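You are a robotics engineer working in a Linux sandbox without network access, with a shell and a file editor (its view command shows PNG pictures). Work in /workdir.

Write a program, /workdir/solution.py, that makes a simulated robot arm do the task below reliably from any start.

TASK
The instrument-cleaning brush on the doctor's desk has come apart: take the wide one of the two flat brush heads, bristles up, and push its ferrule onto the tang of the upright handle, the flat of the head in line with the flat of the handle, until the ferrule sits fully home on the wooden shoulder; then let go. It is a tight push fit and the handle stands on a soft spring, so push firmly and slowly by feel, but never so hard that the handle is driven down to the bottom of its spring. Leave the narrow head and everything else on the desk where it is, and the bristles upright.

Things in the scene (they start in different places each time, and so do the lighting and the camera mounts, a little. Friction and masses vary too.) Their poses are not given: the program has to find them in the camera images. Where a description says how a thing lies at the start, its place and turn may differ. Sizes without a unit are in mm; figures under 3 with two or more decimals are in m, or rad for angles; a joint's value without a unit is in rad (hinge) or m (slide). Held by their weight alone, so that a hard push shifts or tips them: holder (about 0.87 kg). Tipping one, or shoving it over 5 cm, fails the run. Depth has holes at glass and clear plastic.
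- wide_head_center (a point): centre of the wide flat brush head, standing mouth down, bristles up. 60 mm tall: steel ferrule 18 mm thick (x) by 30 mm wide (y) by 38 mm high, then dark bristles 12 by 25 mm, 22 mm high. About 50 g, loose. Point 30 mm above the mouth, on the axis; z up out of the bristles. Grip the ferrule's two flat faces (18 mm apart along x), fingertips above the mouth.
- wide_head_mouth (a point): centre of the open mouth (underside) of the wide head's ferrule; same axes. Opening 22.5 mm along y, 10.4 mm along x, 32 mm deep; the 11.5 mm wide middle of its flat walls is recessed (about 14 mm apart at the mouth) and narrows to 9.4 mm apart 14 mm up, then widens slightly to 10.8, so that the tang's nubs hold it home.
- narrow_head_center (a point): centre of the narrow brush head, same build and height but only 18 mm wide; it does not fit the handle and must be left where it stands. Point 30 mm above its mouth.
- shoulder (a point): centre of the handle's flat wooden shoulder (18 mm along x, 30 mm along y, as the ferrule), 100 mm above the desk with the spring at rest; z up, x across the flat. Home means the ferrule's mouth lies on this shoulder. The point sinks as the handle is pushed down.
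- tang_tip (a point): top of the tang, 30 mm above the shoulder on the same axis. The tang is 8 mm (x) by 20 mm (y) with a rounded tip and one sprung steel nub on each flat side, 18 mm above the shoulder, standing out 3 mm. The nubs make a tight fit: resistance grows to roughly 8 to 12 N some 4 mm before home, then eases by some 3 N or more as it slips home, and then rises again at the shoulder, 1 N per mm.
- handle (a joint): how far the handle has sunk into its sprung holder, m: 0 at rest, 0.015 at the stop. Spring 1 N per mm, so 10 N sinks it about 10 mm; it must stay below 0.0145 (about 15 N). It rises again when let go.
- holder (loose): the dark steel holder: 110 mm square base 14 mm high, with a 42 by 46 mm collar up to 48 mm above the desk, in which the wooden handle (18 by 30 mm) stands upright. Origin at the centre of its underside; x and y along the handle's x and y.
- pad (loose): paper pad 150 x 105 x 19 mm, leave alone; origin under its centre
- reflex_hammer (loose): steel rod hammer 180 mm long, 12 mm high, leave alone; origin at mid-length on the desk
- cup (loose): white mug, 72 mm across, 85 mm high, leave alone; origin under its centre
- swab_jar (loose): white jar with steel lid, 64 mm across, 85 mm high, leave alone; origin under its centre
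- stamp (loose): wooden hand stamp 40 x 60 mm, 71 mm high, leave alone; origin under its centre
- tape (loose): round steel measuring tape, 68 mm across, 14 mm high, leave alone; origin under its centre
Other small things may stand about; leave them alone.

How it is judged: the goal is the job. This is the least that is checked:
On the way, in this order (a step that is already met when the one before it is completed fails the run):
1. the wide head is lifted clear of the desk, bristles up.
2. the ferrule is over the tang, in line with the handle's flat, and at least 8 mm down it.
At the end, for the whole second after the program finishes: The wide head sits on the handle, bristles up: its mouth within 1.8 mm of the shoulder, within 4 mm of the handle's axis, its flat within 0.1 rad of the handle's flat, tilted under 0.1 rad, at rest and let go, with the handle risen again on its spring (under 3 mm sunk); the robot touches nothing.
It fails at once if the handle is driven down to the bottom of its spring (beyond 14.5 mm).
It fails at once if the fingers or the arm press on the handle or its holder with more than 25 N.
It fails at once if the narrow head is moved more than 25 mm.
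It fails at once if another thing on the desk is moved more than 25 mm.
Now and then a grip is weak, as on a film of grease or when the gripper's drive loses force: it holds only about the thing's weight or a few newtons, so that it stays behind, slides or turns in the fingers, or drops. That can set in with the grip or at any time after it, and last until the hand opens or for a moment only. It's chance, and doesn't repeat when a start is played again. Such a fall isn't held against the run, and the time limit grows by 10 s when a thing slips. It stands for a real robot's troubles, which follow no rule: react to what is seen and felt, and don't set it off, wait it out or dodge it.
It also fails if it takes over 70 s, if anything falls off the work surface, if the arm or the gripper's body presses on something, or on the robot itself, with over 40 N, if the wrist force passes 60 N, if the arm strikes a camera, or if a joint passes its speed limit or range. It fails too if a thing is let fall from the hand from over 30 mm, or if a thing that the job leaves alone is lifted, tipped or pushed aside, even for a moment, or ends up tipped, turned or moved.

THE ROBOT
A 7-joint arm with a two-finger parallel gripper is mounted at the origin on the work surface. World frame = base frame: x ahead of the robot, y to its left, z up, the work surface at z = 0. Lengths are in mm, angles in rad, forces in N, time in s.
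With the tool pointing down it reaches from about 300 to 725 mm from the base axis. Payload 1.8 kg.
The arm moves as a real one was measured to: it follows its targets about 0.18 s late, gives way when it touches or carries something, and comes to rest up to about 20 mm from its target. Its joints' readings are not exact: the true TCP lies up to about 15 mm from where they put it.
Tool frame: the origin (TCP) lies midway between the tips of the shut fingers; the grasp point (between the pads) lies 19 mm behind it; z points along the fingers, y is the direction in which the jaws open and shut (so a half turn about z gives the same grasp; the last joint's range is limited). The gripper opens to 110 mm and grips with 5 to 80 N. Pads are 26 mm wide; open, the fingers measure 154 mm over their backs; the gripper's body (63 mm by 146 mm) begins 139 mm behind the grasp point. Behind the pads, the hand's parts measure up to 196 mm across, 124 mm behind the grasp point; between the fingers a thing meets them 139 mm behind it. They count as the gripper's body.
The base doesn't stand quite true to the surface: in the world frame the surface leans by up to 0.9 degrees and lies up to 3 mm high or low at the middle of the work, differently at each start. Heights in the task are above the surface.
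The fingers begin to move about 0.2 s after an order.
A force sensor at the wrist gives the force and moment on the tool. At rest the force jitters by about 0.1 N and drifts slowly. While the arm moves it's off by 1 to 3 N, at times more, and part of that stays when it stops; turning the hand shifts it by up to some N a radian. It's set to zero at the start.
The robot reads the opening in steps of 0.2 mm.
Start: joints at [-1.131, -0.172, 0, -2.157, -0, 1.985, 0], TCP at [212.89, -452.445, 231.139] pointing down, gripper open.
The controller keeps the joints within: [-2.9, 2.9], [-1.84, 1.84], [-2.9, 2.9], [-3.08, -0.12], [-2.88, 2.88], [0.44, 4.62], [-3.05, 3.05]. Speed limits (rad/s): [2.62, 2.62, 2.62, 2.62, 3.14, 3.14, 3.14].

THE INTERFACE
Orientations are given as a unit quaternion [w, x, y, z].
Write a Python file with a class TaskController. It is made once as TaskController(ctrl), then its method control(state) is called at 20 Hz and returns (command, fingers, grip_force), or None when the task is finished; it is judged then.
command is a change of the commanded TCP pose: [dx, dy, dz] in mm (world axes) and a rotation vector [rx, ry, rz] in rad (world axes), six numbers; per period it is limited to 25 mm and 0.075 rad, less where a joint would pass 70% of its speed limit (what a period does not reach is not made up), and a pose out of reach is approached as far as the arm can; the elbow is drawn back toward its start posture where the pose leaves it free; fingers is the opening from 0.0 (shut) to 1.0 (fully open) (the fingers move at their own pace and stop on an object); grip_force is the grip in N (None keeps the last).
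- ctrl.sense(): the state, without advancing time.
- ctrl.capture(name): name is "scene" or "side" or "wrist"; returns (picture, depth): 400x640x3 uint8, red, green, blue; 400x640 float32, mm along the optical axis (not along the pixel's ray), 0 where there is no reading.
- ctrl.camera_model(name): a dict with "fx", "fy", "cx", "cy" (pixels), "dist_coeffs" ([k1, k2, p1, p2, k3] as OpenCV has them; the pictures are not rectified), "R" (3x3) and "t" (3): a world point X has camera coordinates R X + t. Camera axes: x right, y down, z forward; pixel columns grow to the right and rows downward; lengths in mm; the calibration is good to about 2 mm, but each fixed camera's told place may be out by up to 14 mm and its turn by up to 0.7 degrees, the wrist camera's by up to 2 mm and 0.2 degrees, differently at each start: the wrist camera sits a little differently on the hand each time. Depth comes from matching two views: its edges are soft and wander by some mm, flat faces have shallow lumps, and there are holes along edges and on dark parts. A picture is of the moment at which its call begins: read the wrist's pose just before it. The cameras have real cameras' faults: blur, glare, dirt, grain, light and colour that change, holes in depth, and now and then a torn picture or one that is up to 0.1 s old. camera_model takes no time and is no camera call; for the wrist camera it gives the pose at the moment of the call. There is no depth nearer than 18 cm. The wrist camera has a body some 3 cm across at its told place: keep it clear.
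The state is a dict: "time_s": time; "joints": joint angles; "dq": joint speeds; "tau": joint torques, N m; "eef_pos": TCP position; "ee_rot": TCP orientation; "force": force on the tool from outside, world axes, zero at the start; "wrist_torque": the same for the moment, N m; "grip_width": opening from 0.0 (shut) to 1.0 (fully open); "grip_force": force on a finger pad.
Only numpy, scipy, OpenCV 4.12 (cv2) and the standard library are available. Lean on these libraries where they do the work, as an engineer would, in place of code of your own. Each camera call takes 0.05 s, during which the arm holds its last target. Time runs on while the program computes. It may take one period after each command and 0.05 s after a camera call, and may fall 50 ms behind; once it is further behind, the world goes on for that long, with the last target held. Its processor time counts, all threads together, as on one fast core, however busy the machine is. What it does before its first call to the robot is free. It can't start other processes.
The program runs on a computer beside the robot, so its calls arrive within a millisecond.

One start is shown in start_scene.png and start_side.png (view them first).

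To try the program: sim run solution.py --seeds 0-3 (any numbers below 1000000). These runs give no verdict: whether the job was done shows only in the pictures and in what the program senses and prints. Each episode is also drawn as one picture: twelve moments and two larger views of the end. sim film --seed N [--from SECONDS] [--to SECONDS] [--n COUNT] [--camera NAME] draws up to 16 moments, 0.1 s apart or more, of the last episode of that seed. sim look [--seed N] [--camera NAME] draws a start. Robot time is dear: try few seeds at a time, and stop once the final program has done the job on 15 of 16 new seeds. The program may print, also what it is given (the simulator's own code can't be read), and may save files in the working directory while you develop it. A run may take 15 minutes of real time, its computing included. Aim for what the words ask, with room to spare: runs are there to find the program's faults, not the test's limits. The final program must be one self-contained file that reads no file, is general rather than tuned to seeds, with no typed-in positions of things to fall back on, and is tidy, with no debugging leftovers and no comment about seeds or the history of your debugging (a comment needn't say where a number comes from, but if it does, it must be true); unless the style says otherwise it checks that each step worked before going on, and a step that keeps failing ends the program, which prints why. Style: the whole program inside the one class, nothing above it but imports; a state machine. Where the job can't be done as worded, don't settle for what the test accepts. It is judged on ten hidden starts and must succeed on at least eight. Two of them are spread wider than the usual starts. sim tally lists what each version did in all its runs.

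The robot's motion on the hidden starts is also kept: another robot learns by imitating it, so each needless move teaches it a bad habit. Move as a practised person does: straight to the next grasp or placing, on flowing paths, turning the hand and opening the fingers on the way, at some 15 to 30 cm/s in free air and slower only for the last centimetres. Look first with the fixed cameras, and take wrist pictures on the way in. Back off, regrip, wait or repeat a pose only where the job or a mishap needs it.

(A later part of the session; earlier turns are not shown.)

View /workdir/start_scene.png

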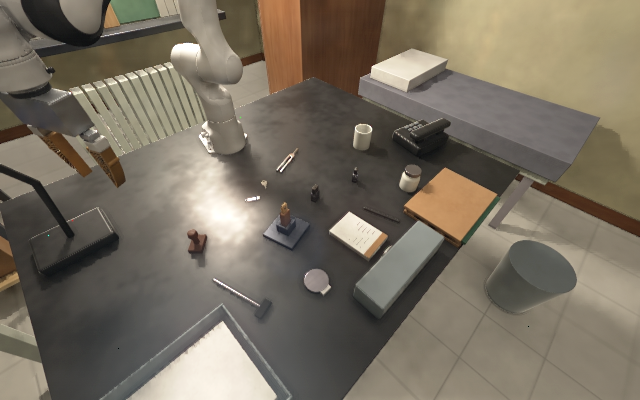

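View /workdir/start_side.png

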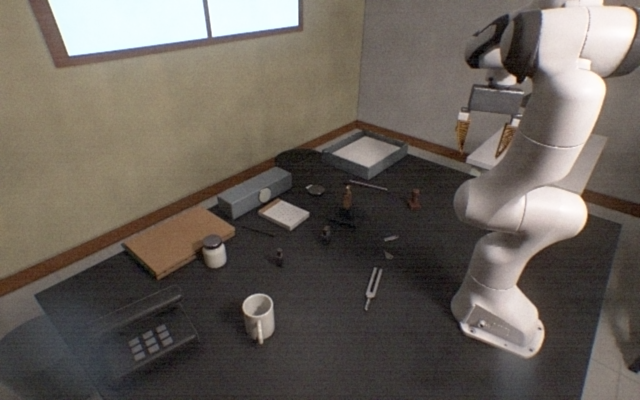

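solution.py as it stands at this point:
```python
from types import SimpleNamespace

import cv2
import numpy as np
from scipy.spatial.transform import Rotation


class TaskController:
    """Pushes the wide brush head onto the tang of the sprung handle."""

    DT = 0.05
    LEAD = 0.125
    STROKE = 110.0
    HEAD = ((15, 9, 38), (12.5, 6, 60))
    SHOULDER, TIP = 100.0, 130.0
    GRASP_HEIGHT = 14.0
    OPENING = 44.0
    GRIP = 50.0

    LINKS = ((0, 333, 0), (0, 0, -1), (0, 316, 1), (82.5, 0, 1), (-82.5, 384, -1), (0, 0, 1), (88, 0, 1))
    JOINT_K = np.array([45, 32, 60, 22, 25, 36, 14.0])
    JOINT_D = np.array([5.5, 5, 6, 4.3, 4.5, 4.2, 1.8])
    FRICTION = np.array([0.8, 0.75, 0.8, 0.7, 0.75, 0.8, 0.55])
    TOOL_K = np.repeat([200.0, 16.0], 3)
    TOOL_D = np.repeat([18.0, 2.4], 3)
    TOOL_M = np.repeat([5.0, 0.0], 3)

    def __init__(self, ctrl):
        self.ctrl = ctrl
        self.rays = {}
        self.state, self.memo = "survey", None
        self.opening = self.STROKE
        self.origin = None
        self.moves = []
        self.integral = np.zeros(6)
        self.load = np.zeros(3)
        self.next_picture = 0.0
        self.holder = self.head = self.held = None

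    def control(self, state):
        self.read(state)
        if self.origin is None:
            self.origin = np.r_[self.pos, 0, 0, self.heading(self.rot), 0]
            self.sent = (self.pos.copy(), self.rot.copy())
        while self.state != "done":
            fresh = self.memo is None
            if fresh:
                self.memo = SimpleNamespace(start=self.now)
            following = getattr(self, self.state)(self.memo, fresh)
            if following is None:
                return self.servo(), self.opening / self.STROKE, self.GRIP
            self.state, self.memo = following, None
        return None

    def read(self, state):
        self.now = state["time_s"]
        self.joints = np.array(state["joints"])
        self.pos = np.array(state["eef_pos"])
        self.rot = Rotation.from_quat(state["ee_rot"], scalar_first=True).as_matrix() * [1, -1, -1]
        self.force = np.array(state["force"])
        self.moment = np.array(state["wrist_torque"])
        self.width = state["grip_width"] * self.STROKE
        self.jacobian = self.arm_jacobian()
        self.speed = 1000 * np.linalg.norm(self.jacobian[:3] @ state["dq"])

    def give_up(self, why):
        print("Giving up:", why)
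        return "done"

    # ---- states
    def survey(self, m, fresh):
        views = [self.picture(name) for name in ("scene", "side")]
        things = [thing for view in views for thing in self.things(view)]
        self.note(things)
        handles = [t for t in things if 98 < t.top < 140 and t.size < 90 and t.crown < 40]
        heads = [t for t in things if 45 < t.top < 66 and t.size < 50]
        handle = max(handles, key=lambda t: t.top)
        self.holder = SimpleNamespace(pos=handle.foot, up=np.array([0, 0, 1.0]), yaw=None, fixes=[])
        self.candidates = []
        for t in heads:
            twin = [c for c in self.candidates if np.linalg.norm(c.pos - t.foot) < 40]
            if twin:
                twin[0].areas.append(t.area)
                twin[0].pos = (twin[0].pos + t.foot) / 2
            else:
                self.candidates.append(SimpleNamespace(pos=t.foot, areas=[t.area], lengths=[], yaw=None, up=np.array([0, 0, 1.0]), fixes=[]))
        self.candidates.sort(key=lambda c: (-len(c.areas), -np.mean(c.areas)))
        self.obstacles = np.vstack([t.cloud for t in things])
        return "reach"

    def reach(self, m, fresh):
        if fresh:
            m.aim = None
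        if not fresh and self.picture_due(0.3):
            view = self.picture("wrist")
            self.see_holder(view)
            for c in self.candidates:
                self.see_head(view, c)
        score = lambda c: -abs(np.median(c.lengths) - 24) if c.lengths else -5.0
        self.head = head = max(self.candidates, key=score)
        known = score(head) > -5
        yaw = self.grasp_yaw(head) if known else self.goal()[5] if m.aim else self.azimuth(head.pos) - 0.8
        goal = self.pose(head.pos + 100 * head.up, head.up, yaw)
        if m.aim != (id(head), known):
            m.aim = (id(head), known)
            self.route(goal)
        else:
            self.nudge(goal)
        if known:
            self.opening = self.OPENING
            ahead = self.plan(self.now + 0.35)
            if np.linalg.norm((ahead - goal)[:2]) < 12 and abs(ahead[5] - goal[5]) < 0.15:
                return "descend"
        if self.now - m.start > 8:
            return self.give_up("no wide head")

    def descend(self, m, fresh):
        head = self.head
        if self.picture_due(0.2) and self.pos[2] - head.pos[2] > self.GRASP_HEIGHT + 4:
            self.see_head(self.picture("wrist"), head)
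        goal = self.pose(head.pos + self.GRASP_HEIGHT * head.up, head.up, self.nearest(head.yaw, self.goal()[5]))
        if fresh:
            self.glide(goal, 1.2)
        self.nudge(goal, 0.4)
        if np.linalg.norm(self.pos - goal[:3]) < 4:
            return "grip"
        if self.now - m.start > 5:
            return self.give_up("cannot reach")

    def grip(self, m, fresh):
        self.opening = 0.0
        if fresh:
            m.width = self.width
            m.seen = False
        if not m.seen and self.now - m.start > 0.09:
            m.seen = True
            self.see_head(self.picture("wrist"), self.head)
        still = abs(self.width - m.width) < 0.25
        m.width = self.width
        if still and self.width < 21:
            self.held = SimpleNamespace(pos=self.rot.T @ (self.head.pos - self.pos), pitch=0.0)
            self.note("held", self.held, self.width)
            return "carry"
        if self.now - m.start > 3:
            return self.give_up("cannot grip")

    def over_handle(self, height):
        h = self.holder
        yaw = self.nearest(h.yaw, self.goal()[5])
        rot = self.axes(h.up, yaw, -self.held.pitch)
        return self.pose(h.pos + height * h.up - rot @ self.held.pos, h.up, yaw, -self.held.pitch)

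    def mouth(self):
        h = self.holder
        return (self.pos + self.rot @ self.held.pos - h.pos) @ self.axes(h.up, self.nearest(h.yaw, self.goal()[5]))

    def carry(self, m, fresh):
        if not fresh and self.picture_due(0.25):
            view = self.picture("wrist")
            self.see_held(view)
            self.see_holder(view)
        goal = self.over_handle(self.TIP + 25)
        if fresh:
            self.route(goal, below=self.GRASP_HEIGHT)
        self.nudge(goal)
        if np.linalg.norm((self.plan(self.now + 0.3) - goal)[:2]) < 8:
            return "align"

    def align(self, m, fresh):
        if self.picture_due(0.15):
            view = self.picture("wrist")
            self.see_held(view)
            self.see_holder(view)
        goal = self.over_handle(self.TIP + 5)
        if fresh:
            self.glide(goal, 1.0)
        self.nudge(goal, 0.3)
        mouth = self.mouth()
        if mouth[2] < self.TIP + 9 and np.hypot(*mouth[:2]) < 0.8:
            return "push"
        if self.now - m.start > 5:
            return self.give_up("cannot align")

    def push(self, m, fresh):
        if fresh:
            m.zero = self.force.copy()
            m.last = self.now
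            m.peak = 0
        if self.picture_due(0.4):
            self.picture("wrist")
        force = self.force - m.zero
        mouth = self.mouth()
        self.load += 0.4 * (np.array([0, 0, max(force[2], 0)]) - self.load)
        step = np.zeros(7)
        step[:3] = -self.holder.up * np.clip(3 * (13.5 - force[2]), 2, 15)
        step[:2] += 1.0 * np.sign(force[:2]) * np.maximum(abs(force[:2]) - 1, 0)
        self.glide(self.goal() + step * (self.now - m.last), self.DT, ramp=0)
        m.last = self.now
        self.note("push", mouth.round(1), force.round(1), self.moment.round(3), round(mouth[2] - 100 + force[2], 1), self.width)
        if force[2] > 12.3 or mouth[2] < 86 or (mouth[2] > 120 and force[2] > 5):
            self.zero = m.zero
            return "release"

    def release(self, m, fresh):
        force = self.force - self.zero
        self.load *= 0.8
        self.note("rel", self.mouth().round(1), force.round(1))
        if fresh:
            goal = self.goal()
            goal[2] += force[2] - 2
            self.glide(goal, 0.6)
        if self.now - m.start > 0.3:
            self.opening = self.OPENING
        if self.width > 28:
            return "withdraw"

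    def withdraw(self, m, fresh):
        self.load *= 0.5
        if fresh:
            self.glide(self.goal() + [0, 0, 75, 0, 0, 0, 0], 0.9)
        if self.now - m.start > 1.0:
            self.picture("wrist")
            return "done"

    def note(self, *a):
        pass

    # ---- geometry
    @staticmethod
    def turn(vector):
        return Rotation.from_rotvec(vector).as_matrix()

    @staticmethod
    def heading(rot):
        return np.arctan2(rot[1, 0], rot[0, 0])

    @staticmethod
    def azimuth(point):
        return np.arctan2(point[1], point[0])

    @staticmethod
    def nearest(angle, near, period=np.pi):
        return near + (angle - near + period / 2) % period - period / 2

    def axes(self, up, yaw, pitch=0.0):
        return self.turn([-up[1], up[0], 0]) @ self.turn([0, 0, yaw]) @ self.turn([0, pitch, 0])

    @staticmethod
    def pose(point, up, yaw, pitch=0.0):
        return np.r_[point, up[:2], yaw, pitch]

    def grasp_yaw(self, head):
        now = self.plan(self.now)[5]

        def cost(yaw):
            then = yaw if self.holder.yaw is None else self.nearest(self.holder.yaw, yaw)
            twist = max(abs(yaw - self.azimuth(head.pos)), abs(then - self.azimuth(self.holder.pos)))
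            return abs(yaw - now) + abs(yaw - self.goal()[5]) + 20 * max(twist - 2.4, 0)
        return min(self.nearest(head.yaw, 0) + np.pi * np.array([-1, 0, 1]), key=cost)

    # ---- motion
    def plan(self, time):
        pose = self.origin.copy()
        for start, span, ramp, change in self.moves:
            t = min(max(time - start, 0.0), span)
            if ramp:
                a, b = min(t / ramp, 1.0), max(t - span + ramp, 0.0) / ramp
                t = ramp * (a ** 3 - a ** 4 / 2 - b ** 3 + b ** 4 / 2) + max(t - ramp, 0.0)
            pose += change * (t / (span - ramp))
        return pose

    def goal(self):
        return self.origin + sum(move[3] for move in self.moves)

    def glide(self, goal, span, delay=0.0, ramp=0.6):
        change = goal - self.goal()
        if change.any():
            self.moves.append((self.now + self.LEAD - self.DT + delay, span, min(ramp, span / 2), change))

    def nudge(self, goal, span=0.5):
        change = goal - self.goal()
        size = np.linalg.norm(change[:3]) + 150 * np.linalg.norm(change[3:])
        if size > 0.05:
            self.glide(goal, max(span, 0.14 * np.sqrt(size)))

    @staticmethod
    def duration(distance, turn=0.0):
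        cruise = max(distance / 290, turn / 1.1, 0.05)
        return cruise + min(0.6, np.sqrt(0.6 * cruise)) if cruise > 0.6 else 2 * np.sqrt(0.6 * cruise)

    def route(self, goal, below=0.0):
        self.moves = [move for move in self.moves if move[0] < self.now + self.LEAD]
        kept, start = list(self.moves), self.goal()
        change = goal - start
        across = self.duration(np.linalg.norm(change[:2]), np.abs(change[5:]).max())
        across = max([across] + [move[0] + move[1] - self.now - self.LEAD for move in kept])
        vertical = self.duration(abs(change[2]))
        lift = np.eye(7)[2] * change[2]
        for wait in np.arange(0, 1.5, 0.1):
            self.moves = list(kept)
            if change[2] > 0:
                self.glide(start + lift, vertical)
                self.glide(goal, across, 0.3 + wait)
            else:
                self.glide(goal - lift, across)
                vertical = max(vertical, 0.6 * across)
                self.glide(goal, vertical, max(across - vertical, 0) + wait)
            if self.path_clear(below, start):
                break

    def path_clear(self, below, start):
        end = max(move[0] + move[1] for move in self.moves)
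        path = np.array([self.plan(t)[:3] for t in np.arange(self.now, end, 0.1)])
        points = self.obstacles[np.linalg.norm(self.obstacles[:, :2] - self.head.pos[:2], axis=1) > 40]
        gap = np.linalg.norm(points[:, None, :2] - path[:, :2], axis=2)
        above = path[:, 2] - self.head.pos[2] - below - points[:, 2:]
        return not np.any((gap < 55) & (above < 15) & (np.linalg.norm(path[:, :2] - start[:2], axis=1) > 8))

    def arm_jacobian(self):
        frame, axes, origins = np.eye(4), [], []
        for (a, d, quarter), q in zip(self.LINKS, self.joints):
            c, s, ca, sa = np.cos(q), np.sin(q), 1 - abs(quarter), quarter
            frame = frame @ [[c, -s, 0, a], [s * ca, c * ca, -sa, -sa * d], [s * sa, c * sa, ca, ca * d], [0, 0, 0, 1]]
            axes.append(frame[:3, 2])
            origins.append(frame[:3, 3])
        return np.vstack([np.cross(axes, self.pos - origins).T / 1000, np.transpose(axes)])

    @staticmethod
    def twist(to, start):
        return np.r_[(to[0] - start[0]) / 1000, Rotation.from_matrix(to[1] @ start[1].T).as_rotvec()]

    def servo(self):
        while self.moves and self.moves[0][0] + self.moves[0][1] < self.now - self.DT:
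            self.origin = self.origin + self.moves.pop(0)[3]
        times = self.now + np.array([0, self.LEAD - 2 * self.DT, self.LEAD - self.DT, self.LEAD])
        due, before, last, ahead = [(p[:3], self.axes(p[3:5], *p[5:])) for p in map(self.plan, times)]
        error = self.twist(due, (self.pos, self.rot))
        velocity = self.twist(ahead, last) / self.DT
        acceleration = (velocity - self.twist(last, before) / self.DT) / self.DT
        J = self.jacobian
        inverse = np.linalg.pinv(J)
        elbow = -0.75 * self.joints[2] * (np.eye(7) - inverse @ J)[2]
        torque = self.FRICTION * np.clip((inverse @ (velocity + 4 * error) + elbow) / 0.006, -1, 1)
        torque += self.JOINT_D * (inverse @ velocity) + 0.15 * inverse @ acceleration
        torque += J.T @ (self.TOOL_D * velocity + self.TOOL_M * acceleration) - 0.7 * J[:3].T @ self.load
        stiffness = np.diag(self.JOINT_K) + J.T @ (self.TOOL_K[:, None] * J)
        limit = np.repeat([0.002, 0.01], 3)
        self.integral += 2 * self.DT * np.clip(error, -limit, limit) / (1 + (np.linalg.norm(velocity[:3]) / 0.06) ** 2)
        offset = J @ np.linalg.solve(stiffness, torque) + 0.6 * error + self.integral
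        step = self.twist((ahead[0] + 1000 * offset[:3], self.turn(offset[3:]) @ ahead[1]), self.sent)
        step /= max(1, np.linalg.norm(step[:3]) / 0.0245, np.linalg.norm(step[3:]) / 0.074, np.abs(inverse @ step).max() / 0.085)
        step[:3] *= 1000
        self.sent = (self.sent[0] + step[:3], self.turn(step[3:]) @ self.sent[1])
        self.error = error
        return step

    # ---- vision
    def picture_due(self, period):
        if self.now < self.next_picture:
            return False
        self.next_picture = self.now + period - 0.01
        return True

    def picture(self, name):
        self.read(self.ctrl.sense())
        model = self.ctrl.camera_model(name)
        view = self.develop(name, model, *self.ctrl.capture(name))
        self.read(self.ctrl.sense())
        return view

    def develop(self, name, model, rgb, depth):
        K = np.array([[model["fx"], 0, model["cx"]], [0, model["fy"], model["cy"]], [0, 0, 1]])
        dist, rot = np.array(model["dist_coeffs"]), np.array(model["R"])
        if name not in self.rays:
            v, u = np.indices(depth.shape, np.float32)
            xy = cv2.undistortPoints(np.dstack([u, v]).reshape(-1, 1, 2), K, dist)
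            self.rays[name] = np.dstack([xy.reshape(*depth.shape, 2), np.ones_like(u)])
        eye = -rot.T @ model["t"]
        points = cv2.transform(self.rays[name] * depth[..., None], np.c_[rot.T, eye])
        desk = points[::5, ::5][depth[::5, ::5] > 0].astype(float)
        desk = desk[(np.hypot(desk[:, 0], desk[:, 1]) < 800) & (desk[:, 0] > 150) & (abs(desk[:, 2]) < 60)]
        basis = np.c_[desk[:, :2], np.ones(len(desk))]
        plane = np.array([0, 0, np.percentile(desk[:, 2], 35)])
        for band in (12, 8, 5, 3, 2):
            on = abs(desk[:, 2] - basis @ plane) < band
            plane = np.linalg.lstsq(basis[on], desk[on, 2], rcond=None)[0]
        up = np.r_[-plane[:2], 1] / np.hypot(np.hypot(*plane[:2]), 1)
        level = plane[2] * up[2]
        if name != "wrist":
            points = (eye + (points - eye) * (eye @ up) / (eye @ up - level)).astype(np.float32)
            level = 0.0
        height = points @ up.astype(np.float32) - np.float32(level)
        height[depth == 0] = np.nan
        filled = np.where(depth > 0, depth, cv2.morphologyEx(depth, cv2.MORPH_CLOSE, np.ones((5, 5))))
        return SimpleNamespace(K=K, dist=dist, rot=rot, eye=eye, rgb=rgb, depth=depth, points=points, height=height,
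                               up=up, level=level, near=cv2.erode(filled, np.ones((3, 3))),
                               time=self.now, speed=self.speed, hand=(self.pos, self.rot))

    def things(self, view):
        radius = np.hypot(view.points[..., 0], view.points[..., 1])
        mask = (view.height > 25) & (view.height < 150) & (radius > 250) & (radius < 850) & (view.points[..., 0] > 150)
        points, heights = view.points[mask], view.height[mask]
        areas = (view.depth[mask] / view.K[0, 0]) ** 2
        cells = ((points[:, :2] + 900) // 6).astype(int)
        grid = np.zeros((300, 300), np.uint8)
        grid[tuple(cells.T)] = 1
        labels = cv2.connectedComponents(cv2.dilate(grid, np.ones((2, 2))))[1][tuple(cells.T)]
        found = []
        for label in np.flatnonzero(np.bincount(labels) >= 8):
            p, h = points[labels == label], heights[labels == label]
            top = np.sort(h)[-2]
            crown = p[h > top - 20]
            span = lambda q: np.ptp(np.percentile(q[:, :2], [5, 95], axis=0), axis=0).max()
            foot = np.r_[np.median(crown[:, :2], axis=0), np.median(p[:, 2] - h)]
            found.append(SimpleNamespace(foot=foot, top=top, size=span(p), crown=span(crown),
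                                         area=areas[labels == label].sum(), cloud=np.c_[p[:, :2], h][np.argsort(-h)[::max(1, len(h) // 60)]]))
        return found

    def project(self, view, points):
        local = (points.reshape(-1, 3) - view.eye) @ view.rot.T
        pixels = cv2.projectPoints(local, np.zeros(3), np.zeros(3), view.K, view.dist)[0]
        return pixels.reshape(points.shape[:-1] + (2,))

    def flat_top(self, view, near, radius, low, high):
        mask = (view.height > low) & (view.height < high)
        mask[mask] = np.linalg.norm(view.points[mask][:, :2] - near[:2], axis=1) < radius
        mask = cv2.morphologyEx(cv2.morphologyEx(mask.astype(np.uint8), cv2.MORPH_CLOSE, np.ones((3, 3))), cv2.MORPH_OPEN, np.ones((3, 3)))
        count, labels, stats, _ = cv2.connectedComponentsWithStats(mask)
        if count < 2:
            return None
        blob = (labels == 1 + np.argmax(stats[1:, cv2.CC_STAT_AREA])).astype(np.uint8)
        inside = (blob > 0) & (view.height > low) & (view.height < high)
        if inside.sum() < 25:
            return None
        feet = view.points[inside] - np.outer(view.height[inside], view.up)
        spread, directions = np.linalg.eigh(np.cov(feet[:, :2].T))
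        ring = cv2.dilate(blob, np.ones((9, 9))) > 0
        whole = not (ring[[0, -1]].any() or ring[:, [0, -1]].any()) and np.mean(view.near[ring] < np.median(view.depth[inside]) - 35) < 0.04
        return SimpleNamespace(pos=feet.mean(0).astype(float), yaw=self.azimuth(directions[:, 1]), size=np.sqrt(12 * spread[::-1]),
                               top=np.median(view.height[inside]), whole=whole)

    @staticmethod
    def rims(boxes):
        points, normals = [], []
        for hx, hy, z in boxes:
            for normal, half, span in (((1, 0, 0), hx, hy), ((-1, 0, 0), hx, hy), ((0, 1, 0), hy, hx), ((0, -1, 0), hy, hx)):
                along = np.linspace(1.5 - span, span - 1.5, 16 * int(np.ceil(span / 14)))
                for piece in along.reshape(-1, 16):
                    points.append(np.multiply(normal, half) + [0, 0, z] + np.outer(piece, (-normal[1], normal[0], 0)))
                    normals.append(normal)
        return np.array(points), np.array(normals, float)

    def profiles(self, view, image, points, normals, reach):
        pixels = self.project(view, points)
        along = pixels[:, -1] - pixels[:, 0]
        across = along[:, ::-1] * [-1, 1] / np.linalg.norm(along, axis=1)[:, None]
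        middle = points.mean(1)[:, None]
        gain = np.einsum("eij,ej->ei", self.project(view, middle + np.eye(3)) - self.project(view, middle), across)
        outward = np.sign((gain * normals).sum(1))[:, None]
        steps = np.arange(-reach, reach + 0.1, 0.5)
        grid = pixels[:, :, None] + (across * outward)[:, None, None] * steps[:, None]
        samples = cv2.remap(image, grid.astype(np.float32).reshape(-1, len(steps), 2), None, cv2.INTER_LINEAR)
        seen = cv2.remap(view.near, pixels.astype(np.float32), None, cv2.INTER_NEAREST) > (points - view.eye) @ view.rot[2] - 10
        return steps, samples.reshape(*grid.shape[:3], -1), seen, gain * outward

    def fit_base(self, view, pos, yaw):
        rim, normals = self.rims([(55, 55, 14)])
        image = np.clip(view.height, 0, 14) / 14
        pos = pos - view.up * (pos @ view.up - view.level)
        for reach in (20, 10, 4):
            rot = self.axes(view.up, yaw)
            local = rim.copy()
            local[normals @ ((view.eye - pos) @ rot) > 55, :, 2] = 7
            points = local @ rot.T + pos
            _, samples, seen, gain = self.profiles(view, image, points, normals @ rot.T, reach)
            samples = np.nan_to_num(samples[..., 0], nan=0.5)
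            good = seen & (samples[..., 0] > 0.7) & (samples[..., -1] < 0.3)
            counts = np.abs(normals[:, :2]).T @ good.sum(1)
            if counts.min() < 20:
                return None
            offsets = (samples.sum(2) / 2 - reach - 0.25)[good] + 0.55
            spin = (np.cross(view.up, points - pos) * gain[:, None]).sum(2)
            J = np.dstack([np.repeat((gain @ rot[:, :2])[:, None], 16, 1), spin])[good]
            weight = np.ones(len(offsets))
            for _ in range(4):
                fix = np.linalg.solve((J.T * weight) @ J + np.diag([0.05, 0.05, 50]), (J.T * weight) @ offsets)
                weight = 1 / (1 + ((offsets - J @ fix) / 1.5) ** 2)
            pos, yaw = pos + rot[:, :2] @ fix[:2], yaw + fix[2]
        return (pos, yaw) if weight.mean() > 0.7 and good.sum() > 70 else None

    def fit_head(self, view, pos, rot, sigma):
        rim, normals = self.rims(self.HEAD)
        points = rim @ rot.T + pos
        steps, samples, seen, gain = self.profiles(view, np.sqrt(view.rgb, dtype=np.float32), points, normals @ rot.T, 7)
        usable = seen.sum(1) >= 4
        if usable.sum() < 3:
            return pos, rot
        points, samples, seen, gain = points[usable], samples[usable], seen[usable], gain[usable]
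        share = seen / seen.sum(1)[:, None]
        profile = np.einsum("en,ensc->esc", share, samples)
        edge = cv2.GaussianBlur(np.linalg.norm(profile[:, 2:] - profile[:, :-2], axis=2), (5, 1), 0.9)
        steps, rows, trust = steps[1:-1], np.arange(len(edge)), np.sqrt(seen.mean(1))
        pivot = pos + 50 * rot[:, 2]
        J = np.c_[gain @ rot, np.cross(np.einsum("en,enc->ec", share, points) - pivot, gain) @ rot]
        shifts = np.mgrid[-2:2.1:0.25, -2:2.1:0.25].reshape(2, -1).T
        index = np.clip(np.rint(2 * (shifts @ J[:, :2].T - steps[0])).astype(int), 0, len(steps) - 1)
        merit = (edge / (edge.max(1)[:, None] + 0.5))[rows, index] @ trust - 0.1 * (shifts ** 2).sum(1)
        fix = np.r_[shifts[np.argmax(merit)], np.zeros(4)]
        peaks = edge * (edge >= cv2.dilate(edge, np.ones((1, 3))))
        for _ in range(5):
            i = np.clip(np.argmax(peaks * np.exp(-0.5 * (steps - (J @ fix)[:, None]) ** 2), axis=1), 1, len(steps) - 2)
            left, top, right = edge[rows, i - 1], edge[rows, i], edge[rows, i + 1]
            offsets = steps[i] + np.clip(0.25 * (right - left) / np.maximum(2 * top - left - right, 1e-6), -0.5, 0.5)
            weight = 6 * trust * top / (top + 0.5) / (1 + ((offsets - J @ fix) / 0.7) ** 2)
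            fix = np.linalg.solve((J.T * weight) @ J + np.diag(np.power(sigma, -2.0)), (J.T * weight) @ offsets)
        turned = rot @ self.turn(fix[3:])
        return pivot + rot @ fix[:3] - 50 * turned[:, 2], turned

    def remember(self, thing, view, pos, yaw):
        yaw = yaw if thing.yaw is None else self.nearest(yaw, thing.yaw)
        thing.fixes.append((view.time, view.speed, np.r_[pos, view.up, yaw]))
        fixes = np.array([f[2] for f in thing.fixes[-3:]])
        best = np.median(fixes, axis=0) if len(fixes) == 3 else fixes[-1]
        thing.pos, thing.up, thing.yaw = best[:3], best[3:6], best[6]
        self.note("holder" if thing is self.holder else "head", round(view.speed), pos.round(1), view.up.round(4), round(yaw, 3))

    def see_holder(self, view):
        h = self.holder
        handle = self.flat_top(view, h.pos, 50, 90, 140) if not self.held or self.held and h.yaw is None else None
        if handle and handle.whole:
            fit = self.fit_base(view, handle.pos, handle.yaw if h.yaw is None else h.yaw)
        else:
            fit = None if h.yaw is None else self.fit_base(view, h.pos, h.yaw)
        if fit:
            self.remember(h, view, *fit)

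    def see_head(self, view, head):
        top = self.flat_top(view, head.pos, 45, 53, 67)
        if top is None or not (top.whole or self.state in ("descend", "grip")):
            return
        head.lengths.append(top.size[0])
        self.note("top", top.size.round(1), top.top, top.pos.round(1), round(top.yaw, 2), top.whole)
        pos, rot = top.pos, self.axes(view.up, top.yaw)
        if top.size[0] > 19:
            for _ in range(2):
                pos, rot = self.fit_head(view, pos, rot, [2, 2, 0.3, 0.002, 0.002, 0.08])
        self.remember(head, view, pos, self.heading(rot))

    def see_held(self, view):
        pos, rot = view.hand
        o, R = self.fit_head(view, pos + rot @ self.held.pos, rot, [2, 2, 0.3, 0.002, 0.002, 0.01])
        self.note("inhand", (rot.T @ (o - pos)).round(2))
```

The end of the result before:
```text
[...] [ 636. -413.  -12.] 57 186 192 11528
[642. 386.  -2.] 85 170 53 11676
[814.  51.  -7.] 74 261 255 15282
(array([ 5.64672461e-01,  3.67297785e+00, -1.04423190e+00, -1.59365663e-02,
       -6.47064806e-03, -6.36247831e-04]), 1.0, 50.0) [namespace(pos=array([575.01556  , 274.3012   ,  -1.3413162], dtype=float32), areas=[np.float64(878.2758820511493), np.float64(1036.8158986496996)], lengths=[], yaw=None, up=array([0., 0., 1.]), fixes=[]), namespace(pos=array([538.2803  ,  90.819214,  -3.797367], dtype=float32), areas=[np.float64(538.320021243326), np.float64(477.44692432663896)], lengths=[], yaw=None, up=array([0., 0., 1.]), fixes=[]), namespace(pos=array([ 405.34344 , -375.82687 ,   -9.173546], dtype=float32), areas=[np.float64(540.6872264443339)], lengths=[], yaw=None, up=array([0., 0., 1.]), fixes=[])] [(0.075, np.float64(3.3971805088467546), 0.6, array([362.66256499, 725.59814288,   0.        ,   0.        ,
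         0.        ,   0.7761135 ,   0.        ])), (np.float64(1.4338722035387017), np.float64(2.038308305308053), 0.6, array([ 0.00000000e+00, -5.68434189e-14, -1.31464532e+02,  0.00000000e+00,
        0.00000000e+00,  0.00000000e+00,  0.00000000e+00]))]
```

```bash
cd /workdir; sim run dev.py --seeds 1; cat data/r*.txt | grep -v "^0.*survey\|^ " | cut -c1-200
```

```text
seed 1: stopped at 12.65 s: the program stopped with an error, or used up its computing time (12.65 s)
  peaks (forces smoothed over 0.04 s; joint_speed as a share of its limit): {'wrist_N': 11.1, 'joint_speed': 0.5}
  printed:
    Traceback (most recent call last):
      File "/workdir/dev.py", line 576, in control
        pickle.dump((s.LOG,s.PICS),open('/workdir/data/r%s.pkl'%tag,'wb')); return None
        ~~~~~~~~~~~^^^^^^^^^^^^^^^^^^^^^^^^^^^^^^^^^^^^^^^^^^^^^^^^^^^^^^^
    OSError: [Errno 27] File too large
    reach@0.10 descend@3.95 grip@5.00 carry@5.40 align@7.10 push@7.85 release@10.90 withdraw@11.55 done@12.65 
    tag 3225 slowest 0.029
seed 1 drawn, picture: /workdir/pics/film_4_1.png
1 run
1.70 reach holder 283 [ 432.2 -113.3    4.6] [0.0096 0.0251 0.9996] 2.112
1.70 reach top [14.6 12.2] 58.47157 [539.7  59.4  -0.8] 0.99 True
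1.70 reach head 283 [539.7  59.4  -0.8] [0.0096 0.0251 0.9996] 0.993
2.00 reach holder 331 [ 435.6 -112.     6.3] [0.0048 0.0242 0.9997] 2.117
2.00 reach top [14.7 11.8] 59.60622 [543.1  60.9   1.6] 1.05 True
2.00 reach head 331 [543.1  60.9   1.6] [0.0048 0.0242 0.9997] 1.052
2.30 reach holder 299 [ 438.7 -110.1    7.4] [-0.      0.0221  0.9998] 2.118
2.30 reach top [25.6 12.7] 60.02491 [6.075e+02 2.064e+02 4.000e-01] 1.03 True
2.30 reach head 299 [6.084e+02 2.079e+02 4.000e-01] [-0.      0.0221  0.9998] 1.097
2.30 reach top [12.9 11.5] 59.540977 [546.3  63.2   3.5] 1.47 True
2.30 reach head 299 [546.3  63.2   3.5] [-0.      0.0221  0.9998] 1.47
2.60 reach holder 309 [ 441.3 -108.4    7.5] [-0.0046  0.0197  0.9998] 2.121
2.60 reach top [26.8 12.9] 59.965927 [610.3 208.8   2. ] 1.03 True
2.60 reach head 309 [609.7 209.9   2. ] [-0.0046  0.0197  0.9998] 0.943
2.60 reach top [12.1 11.1] 59.689976 [550.1  65.4   4.6] -2.63 True
2.60 reach head 309 [550.1  65.4   4.6] [-0.0046  0.0197  0.9998] 0.513
2.90 reach holder 338 [ 443.5 -107.     7. ] [-0.0088  0.0172  0.9998] 2.118
2.90 reach top [25.5 12.8] 60.215614 [612.6 209.7   3.1] 0.95 True
2.90 reach head 338 [611.8 211.3   3. ] [-0.0088  0.0172  0.9998] 0.944
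2.90 reach top [13.2 11.7] 60.363365 [552.3  68.2   5. ] 3.09 True
2.90 reach head 338 [552.3  68.2   5. ] [-0.0088  0.0172  0.9998] -0.047
3.20 reach top [23.1 13. ] 60.261005 [613.9 210.6   3.6] 0.88 True
3.20 reach head 127 [613.6 212.3   3.6] [-0.0117  0.0157  0.9998] 0.959
3.20 reach top [14.2 11.8] 60.222458 [554.   69.3   5.1] -2.74 True
3.20 reach head 127 [554.   69.3   5.1] [-0.0117  0.0157  0.9998] 0.402
3.50 reach top [24.1 13. ] 60.19211 [614.7 210.3   3.7] 1.0 True
3.50 reach head 36 [614.3 211.7   3.7] [-0.0126  0.0159  0.9998] 0.951
3.50 reach top [14.  12.6] 59.943283 [555.3  68.9   5.2] -2.57 True
3.50 reach head 36 [555.3  68.9   5.2] [-0.0126  0.0159  0.9998] 0.569
3.80 reach top [24.1 12.1] 60.240704 [615.1 209.7   4.1] 1.01 True
3.80 reach head 19 [614.9 210.9   4.1] [-0.0131  0.0161  0.9998] 0.953
4.10 descend top [25.6 12.1] 60.281796 [614.8 209.3   4.1] 0.98 True
4.10 descend head 20 [615.3 210.4   4.1] [-0.0132  0.0168  0.9998] 0.948
4.30 descend top [24.1 11.3] 60.120277 [614.7 209.    4.2] 0.93 True
4.30 descend head 36 [615.  210.    4.2] [-0.0131  0.0168  0.9998] 0.961
4.50 descend top [25.6 11.4] 60.38146 [614.  209.    4.2] 0.94 True
4.50 descend head 133 [614.3 210.    4.2] [-0.0129  0.0168  0.9998] 0.975
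4.70 descend top [25.7 12.1] 60.514942 [613.3 209.3   4.2] 0.95 True
4.70 descend head 150 [614.1 211.4   4.2] [-0.0126  0.0163  0.9998] 0.969
4.90 descend top [25.7 12.3] 60.486835 [613.  210.4   4.3] 0.92 True
4.90 descend head 82 [613.9 211.2   4.3] [-0.0128  0.0154  0.9998] 0.933
5.15 grip top [25.6 12.4] 60.51836 [612.3 210.4   4.2] 0.94 True
5.15 grip head 17 [611.1 208.7   4.2] [-0.0126  0.0153  0.9998] 0.974
5.40 grip held namespace(pos=array([ -1.48910163,  -1.46267139, -13.86090453]), pitch=0.0) 15.678733031674208
5.50 carry inhand [ -0.56   0.11 -13.84]
5.75 carry inhand [ -2.87  -0.07 -13.83]
6.00 carry inhand [-2.860e+00 -1.000e-02 -1.384e+01]
6.25 carry inhand [ -2.92  -2.28 -13.84]
6.50 carry inhand [ -3.05  -2.6  -13.85]
6.75 carry inhand [-2.980e+00  1.000e-02 -1.385e+01]
6.75 carry holder 260 [ 443.6 -110.4    7.4] [-0.0069  0.0196  0.9998] 2.11
7.00 carry inhand [ -1.19  -1.15 -13.86]
7.00 carry holder 307 [ 441.7 -110.5    6.8] [-0.0038  0.0201  0.9998] 2.114
7.25 align inhand [ -2.99  -0.27 -13.85]
7.25 align holder 228 [ 439.3 -110.4    5.9] [-0.001   0.0208  0.9998] 2.107
7.40 align inhand [ -2.92   0.97 -13.86]
7.40 align holder 98 [ 438.2 -110.4    5.6] [3.000e-04 2.090e-02 9.998e-01] 2.121
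7.55 align inhand [ -2.91  -0.16 -13.85]
7.55 align holder 34 [ 437.6 -110.3    5.5] [8.000e-04 2.090e-02 9.998e-01] 2.118
7.70 align inhand [ -2.99  -1.66 -13.87]
7.70 align holder 58 [ 437.6 -109.9    5.4] [6.000e-04 2.070e-02 9.998e-01] 2.115
7.85 align inhand [ -2.95  -0.35 -13.86]
7.85 align holder 54 [ 437.7 -109.8    5.4] [5.000e-04 2.050e-02 9.998e-01] 2.111
7.85 push push [-6.00e-01  1.00e-01  1.36e+02] [0. 0. 0.] [ 0.06  -0.063 -0.003] 36.0 15.678733031674208
7.90 push push [  0.3  -0.9 134.6] [ 0.3 -0.7  0.1] [ 0.035 -0.066  0.008] 34.7 15.678733031674208
8.00 push push [  1.3  -2.  133.4] [ 0.4 -0.7  1. ] [-0.002 -0.061 -0.005] 34.5 15.678733031674208
8.05 push push [  1.1  -1.9 132.8] [ 0.3 -0.3  0.6] [ 0.022 -0.086 -0.003] 33.5 15.678733031674208
8.10 push push [  0.6  -1.8 131.7] [ 0.2 -0.7  1.6] [ 0.022 -0.067  0.001] 33.3 15.678733031674208
8.15 push push [ -0.2  -1.6 129.8] [ 0.6 -1.   0.2] [ 0.043 -0.05  -0.007] 30.1 15.678733031674208
8.20 push push [ -1.1  -1.4 128.4] [ 0.4  0.2 -0.4] [ 0.073 -0.035  0.002] 28.0 15.678733031674208
8.25 push push [ -1.8  -1.  127.8] [-0.1 -0.4 -0. ] [-0.042 -0.041  0.008] 27.8 15.678733031674208
8.30 push push [ -1.8  -0.8 127.6] [ 0.  -0.5  1. ] [-0.065  0.083  0.008] 28.6 15.678733031674208
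8.40 push push [ -1.4  -0.9 127.5] [ 0.3 -0.4  0.9] [ 0.087  0.076 -0.001] 28.4 15.678733031674208
8.45 push push [ -1.   -0.9 127.5] [ 0.4 -0.3  0.6] [0.078 0.036 0.   ] 28.1 15.678733031674208
8.50 push push [ -0.5  -1.1 127.2] [ 0.4 -0.5  1.6] [ 0.041  0.044 -0.004] 28.8 15.678733031674208
8.55 push push [-1.000e-01 -1.300e+00  1.261e+02] [-0.2 -0.5  1.3] [-0.058  0.142 -0.012] 27.3 15.678733031674208
8.60 push push [ 1.000e-01 -1.700e+00  1.247e+02] [-0.2 -0.3  0.1] [-0.025  0.057  0.006] 24.8 15.678733031674208
8.65 push push [  0.2  -1.8 123.8] [ 0.1 -0.6  0.6] [-0.014  0.008 -0.003] 24.4 15.678733031674208
8.70 push push [ 1.000e-01 -1.800e+00  1.227e+02] [ 0.  -0.8  0.5] [-0.05   0.095  0.003] 23.2 15.678733031674208
8.80 push push [ -0.3  -1.7 121.1] [-0.2 -0.9  0.6] [-0.109  0.173 -0.004] 21.8 15.678733031674208
8.85 push push [ -0.5  -1.7 120.6] [-0.2 -1.   0.9] [-0.126  0.2    0.005] 21.4 15.678733031674208
8.90 push push [ -0.6  -1.7 120.1] [-0.4 -1.   1.8] [-0.14   0.211 -0.013] 21.8 15.678733031674208
8.95 push push [ -0.7  -1.7 118.9] [-0.5 -0.8  1.1] [-0.097  0.21   0.007] 19.9 15.678733031674208
9.00 push push [ -0.7  -1.8 118.1] [-0.7 -0.9  1.3] [-0.071  0.349  0.002] 19.3 15.678733031674208
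9.05 push push [ -0.7  -1.9 117.9] [-0.5 -0.8  1.6] [-0.068  0.329  0.005] 19.4 15.678733031674208
9.10 push push [ -0.6  -1.9 117.8] [-0.8 -0.8  1.7] [-0.086  0.362  0.005] 19.5 15.678733031674208
9.20 push push [ -0.5  -2.  117.2] [-0.7 -0.9  2.2] [-0.148  0.424  0.005] 19.4 15.678733031674208
9.25 push push [ -0.4  -2.1 116.7] [-0.6 -0.9  2.1] [-0.191  0.437  0.012] 18.8 15.678733031674208
9.30 push push [ -0.4  -2.3 115.7] [-0.6 -0.9  2.9] [-0.219  0.444  0.002] 18.6 15.678733031674208
9.35 push push [ -0.4  -2.5 113.8] [-1.2 -1.6  2.1] [-0.236  0.424  0.006] 15.9 15.678733031674208
9.40 push push [ -0.5  -2.4 112.2] [-1.3 -1.   2.2] [-0.164  0.532  0.001] 14.4 15.678733031674208
9.45 push push [ -0.5  -2.4 111.4] [-1.4 -1.2  3.2] [-0.253  0.607  0.017] 14.5 15.678733031674208
9.50 push push [ -0.5  -2.4 110.9] [-1.3 -1.2  3.2] [-0.234  0.624  0.006] 14.0 15.678733031674208
9.60 push push [ -0.5  -2.4 110.6] [-1.4 -1.2  3.8] [-0.233  0.692  0.008] 14.4 15.678733031674208
9.65 push push [ -0.5  -2.4 110.5] [-1.4 -1.5  3.9] [-0.277  0.704  0.007] 14.4 15.678733031674208
9.70 push push [ -0.5  -2.4 110.1] [-1.3 -1.4  5.2] [-0.274  0.685  0.013] 15.2 15.678733031674208
9.75 push push [ -0.5  -2.4 108.7] [-1.6 -1.3  5.4] [-0.265  0.669  0.01 ] 14.2 15.678733031674208
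9.80 push push [ -0.4  -2.3 107.6] [-2.2 -1.5  5.5] [-0.224  0.831 -0.004] 13.1 15.678733031674208
9.85 push push [ -0.4  -2.3 106.9] [-2.  -1.5  5.7] [-0.278  0.784  0.002] 12.5 15.678733031674208
9.90 push push [ -0.4  -2.3 106.2] [-1.9 -1.6  5.9] [-0.291  0.787  0.026] 12.1 15.678733031674208
10.00 push push [ -0.4  -2.3 104.9] [-1.8 -1.4  6.3] [-0.315  0.847  0.004] 11.3 15.678733031674208
10.05 push push [ -0.4  -2.3 104.3] [-1.8 -1.2  7.4] [-0.266  0.902 -0.   ] 11.8 15.678733031674208
10.10 push push [ -0.4  -2.3 103.6] [-1.7 -1.4  7.7] [-0.31   0.87   0.005] 11.3 15.678733031674208
10.15 push push [ -0.4  -2.3 102.2] [-1.8 -1.5  8.5] [-0.299  0.813  0.015] 10.8 15.678733031674208
10.20 push push [ -0.3  -2.2 101.2] [-2.1 -1.5  8.2] [-0.323  0.96   0.013] 9.4 15.678733031674208
10.25 push push [ -0.3  -2.3 100.6] [-2.  -1.6  8.4] [-0.301  0.913  0.025] 9.0 15.678733031674208
10.30 push push [ -0.3  -2.3 100.1] [-1.8 -1.7  8.9] [-0.286  0.942  0.019] 9.0 15.678733031674208
10.40 push push [-0.3 -2.3 99. ] [-2.1 -1.4  9.2] [-0.302  0.978  0.007] 8.2 15.678733031674208
10.45 push push [-0.3 -2.2 98.4] [-2.3 -1.3  9.9] [-0.282  0.992  0.012] 8.3 15.678733031674208
10.50 push push [-0.3 -2.3 97.7] [-2.  -1.5 10.6] [-0.287  0.975  0.013] 8.3 15.678733031674208
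10.55 push push [-0.3 -2.3 96.5] [-2.2 -1.8 10.5] [-0.289  0.939  0.019] 6.9 15.678733031674208
10.60 push push [-0.3 -2.1 95.7] [-2.3 -1.6 10.5] [-0.298  1.107  0.018] 6.2 15.678733031674208
10.65 push push [-0.3 -2.2 95.5] [-2.3 -1.5 11. ] [-0.293  1.016  0.015] 6.5 15.678733031674208
10.70 push push [-0.3 -2.2 95.4] [-2.3 -1.5 11.2] [-0.288  1.012  0.022] 6.6 15.678733031674208
10.80 push push [-0.3 -2.2 95. ] [-2.5 -1.4 11.2] [-0.311  1.007  0.005] 6.2 15.678733031674208
10.85 push push [-0.3 -2.2 94.7] [-2.5 -1.3 11.7] [-0.292  1.001  0.019] 6.3 15.678733031674208
10.90 push push [-0.3 -2.3 94.3] [-2.1 -1.4 12.6] [-0.301  0.999  0.01 ] 6.8 15.678733031674208
10.90 release rel [-0.3 -2.3 94.3] [-2.1 -1.4 12.6]
10.95 release rel [-0.3 -2.3 93.4] [-1.4 -1.3 10.1]
11.00 release rel [-0.3 -2.3 92.2] [-1.6 -2.1  7.8]
11.05 release rel [-0.3 -2.4 91.4] [-0.9 -1.8  7.7]
11.10 release rel [-0.1 -2.2 92.1] [-3.5 -1.3  6.9]
11.15 release rel [-0.  -2.2 93.5] [-2.9 -1.4  4.6]
11.20 release rel [ 0.  -2.2 95.4] [-2.8 -1.4  3.2]
11.25 release rel [ 0.1 -2.3 97.4] [-2.1 -1.4  1.5]
11.30 release rel [ 0.2 -2.3 99.2] [-2.4 -1.3  0.1]
11.35 release rel [ 1.000e-01 -2.300e+00  1.004e+02] [-0.4 -1.1 -3.9]
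11.40 release rel [  0.   -2.1 100.6] [ 0.2 -2.1 -4.8]
11.45 release rel [-1.000e-01 -2.000e+00  1.006e+02] [-0.4 -1.8 -4.8]
11.50 release rel [ -0.3  -1.5 100.8] [ 0.  -1.   0.2]
11.55 release rel [ -0.2  -0.  102. ] [ 0.5 -0.8  1.1]
```

View /workdir/pics/film_4_1.png

```bash
cd /workdir; ls -la data; rm data/r3225.pkl; python3 - <<'E'
s=open('harness.py').read()
s=s.replace("pickle.dump((s.LOG,s.PICS),open('/workdir/data/r%s.pkl'%tag,'wb')); return None","""pickle.dump((s.LOG,len(s.PICS)),open('/workdir/data/r%s.pkl'%tag,'wb'))
            os.makedirs('/workdir/data/p'+tag,exist_ok=True)
            for i,p in enumerate(s.PICS): pickle.dump(p,open('/workdir/data/p%s/%d.pkl'%(tag,i),'wb'))
            return None""").replace("_Base = ","np.set_printoptions(suppress=True,linewidth=250)\n_Base = ")
open('harness.py','w').write(s)
s=open('solution.py').read()
s=s.replace("[:2]) < 12 and abs(ahead[5] - goal[5]) < 0.15","[:2]) < 15 and abs(ahead[5] - goal[5]) < 0.2")
open('solution.py','w').write(s)
E
cat >> lib.py <<'E'
def load(tag):
    log,n=pickle.load(open(f'data/r{tag}.pkl','rb'));return log,[pickle.load(open(f'data/p{tag}/{i}.pkl','rb')) for i in range(n)]
E
df -h /workdir | tail -1; cat solution.py harness.py > dev.py; sim run dev.py --seeds 2-3
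```

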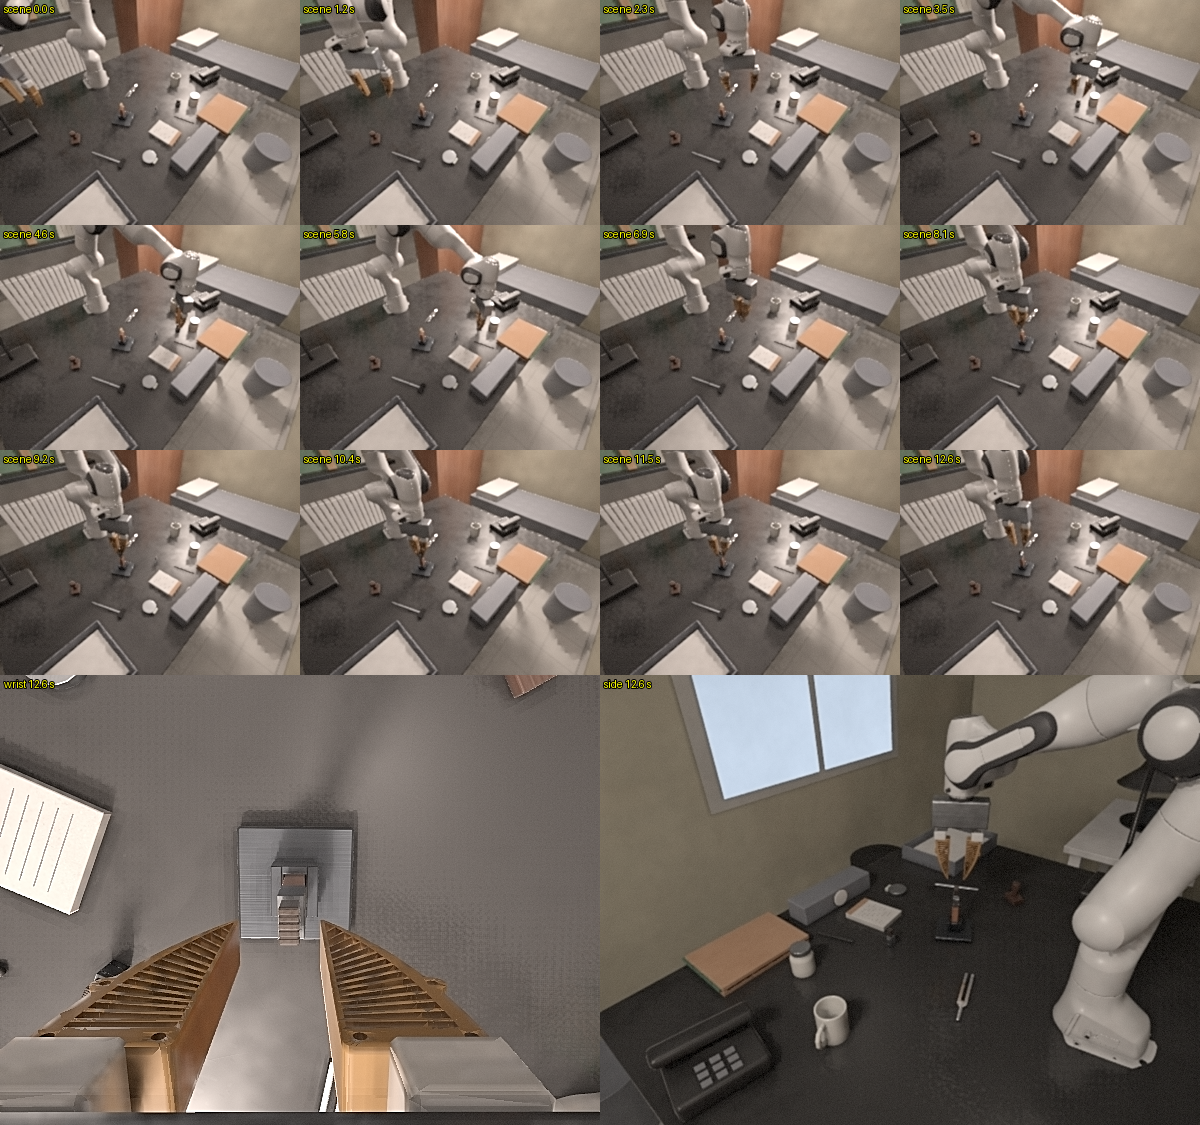

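```text
total 102624
drwxr-xr-x 2 agent agent     4096 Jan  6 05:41 .
drwxr-xr-x 4 agent agent     4096 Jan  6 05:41 ..
-rw-r--r-- 1 agent agent 27135661 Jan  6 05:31 p1.pkl
-rw-r--r-- 1 agent agent 67108864 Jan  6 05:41 r3225.pkl
-rw-r--r-- 1 agent agent    77555 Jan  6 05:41 r3225.txt
-rw-r--r-- 1 agent agent  5377992 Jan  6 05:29 start_0.pkl
-rw-r--r-- 1 agent agent  5377992 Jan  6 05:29 start_1.pkl
/dev/vda        252G  1.7G   80G   3% /
seed 2: ran (6.2 s)
  peaks (forces smoothed over 0.04 s; joint_speed as a share of its limit): {'wrist_N': 2.25, 'joint_speed': 0.46}
  printed:
    Traceback (most recent call last):
      File "/workdir/dev.py", line 567, in control
        try: r=super().control(st)
               ~~~~~~~~~~~~~~~^^^^
      File "/workdir/dev.py", line 49, in control
        following = getattr(self, self.state)(self.memo, fresh)
      File "/workdir/dev.py", line 162, in carry
        goal = self.over_handle(self.TIP + 25)
      File "/workdir/dev.py", line 149, in over_handle
        yaw = self.nearest(h.yaw, self.goal()[5])
      File "/workdir/dev.py", line 243, in nearest
        return near + (angle - near + period / 2) % period - period / 2
                       ~~~~~~^~~~~~
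    TypeError: unsupported operand type(s) for -: 'NoneType' and 'float'
    reach@0.10 descend@3.50 grip@4.50 Traceback (most recent call last):
      File "/workdir/dev.py", line 567, in control
        try: r=super().control(st)
               ~~~~~~~~~~~~~~~^^^^
      File "/workdir/dev.py", line 49, in control
        following = getattr(self, self.state)(self.memo, fresh)
      File "/workdir/dev.py", line 162, in carry
        goal = self.over_handle(self.TIP + 25)
      File "/workdir/dev.py", line 149, in over_handle
        yaw = self.nearest(h.yaw, self.goal()[5])
      File "/workdir/dev.py", line 243, in nearest
        return near + (angle - near + period / 2) % period - period / 2
                       ~~~~~~^~~~~~
    TypeError: unsupported operand type(s) for -: 'NoneType' and 'float'
    
    carry@4.90 
    tag 5291 slowest 0.022
seed 3: ran (13.85 s)
  peaks (forces smoothed over 0.04 s; joint_speed as a share of its limit): {'wrist_N': 12.16, 'joint_speed': 0.34}
  printed:
    reach@0.10 descend@2.80 grip@3.80 carry@4.20 align@6.05 push@7.05 release@10.85 withdraw@11.45 done@12.55 
    tag 6459 slowest 0.022
seed 2 drawn, picture: /workdir/pics/film_6_2.png
seed 3 drawn, picture: /workdir/pics/film_6_3.png
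2 run
```

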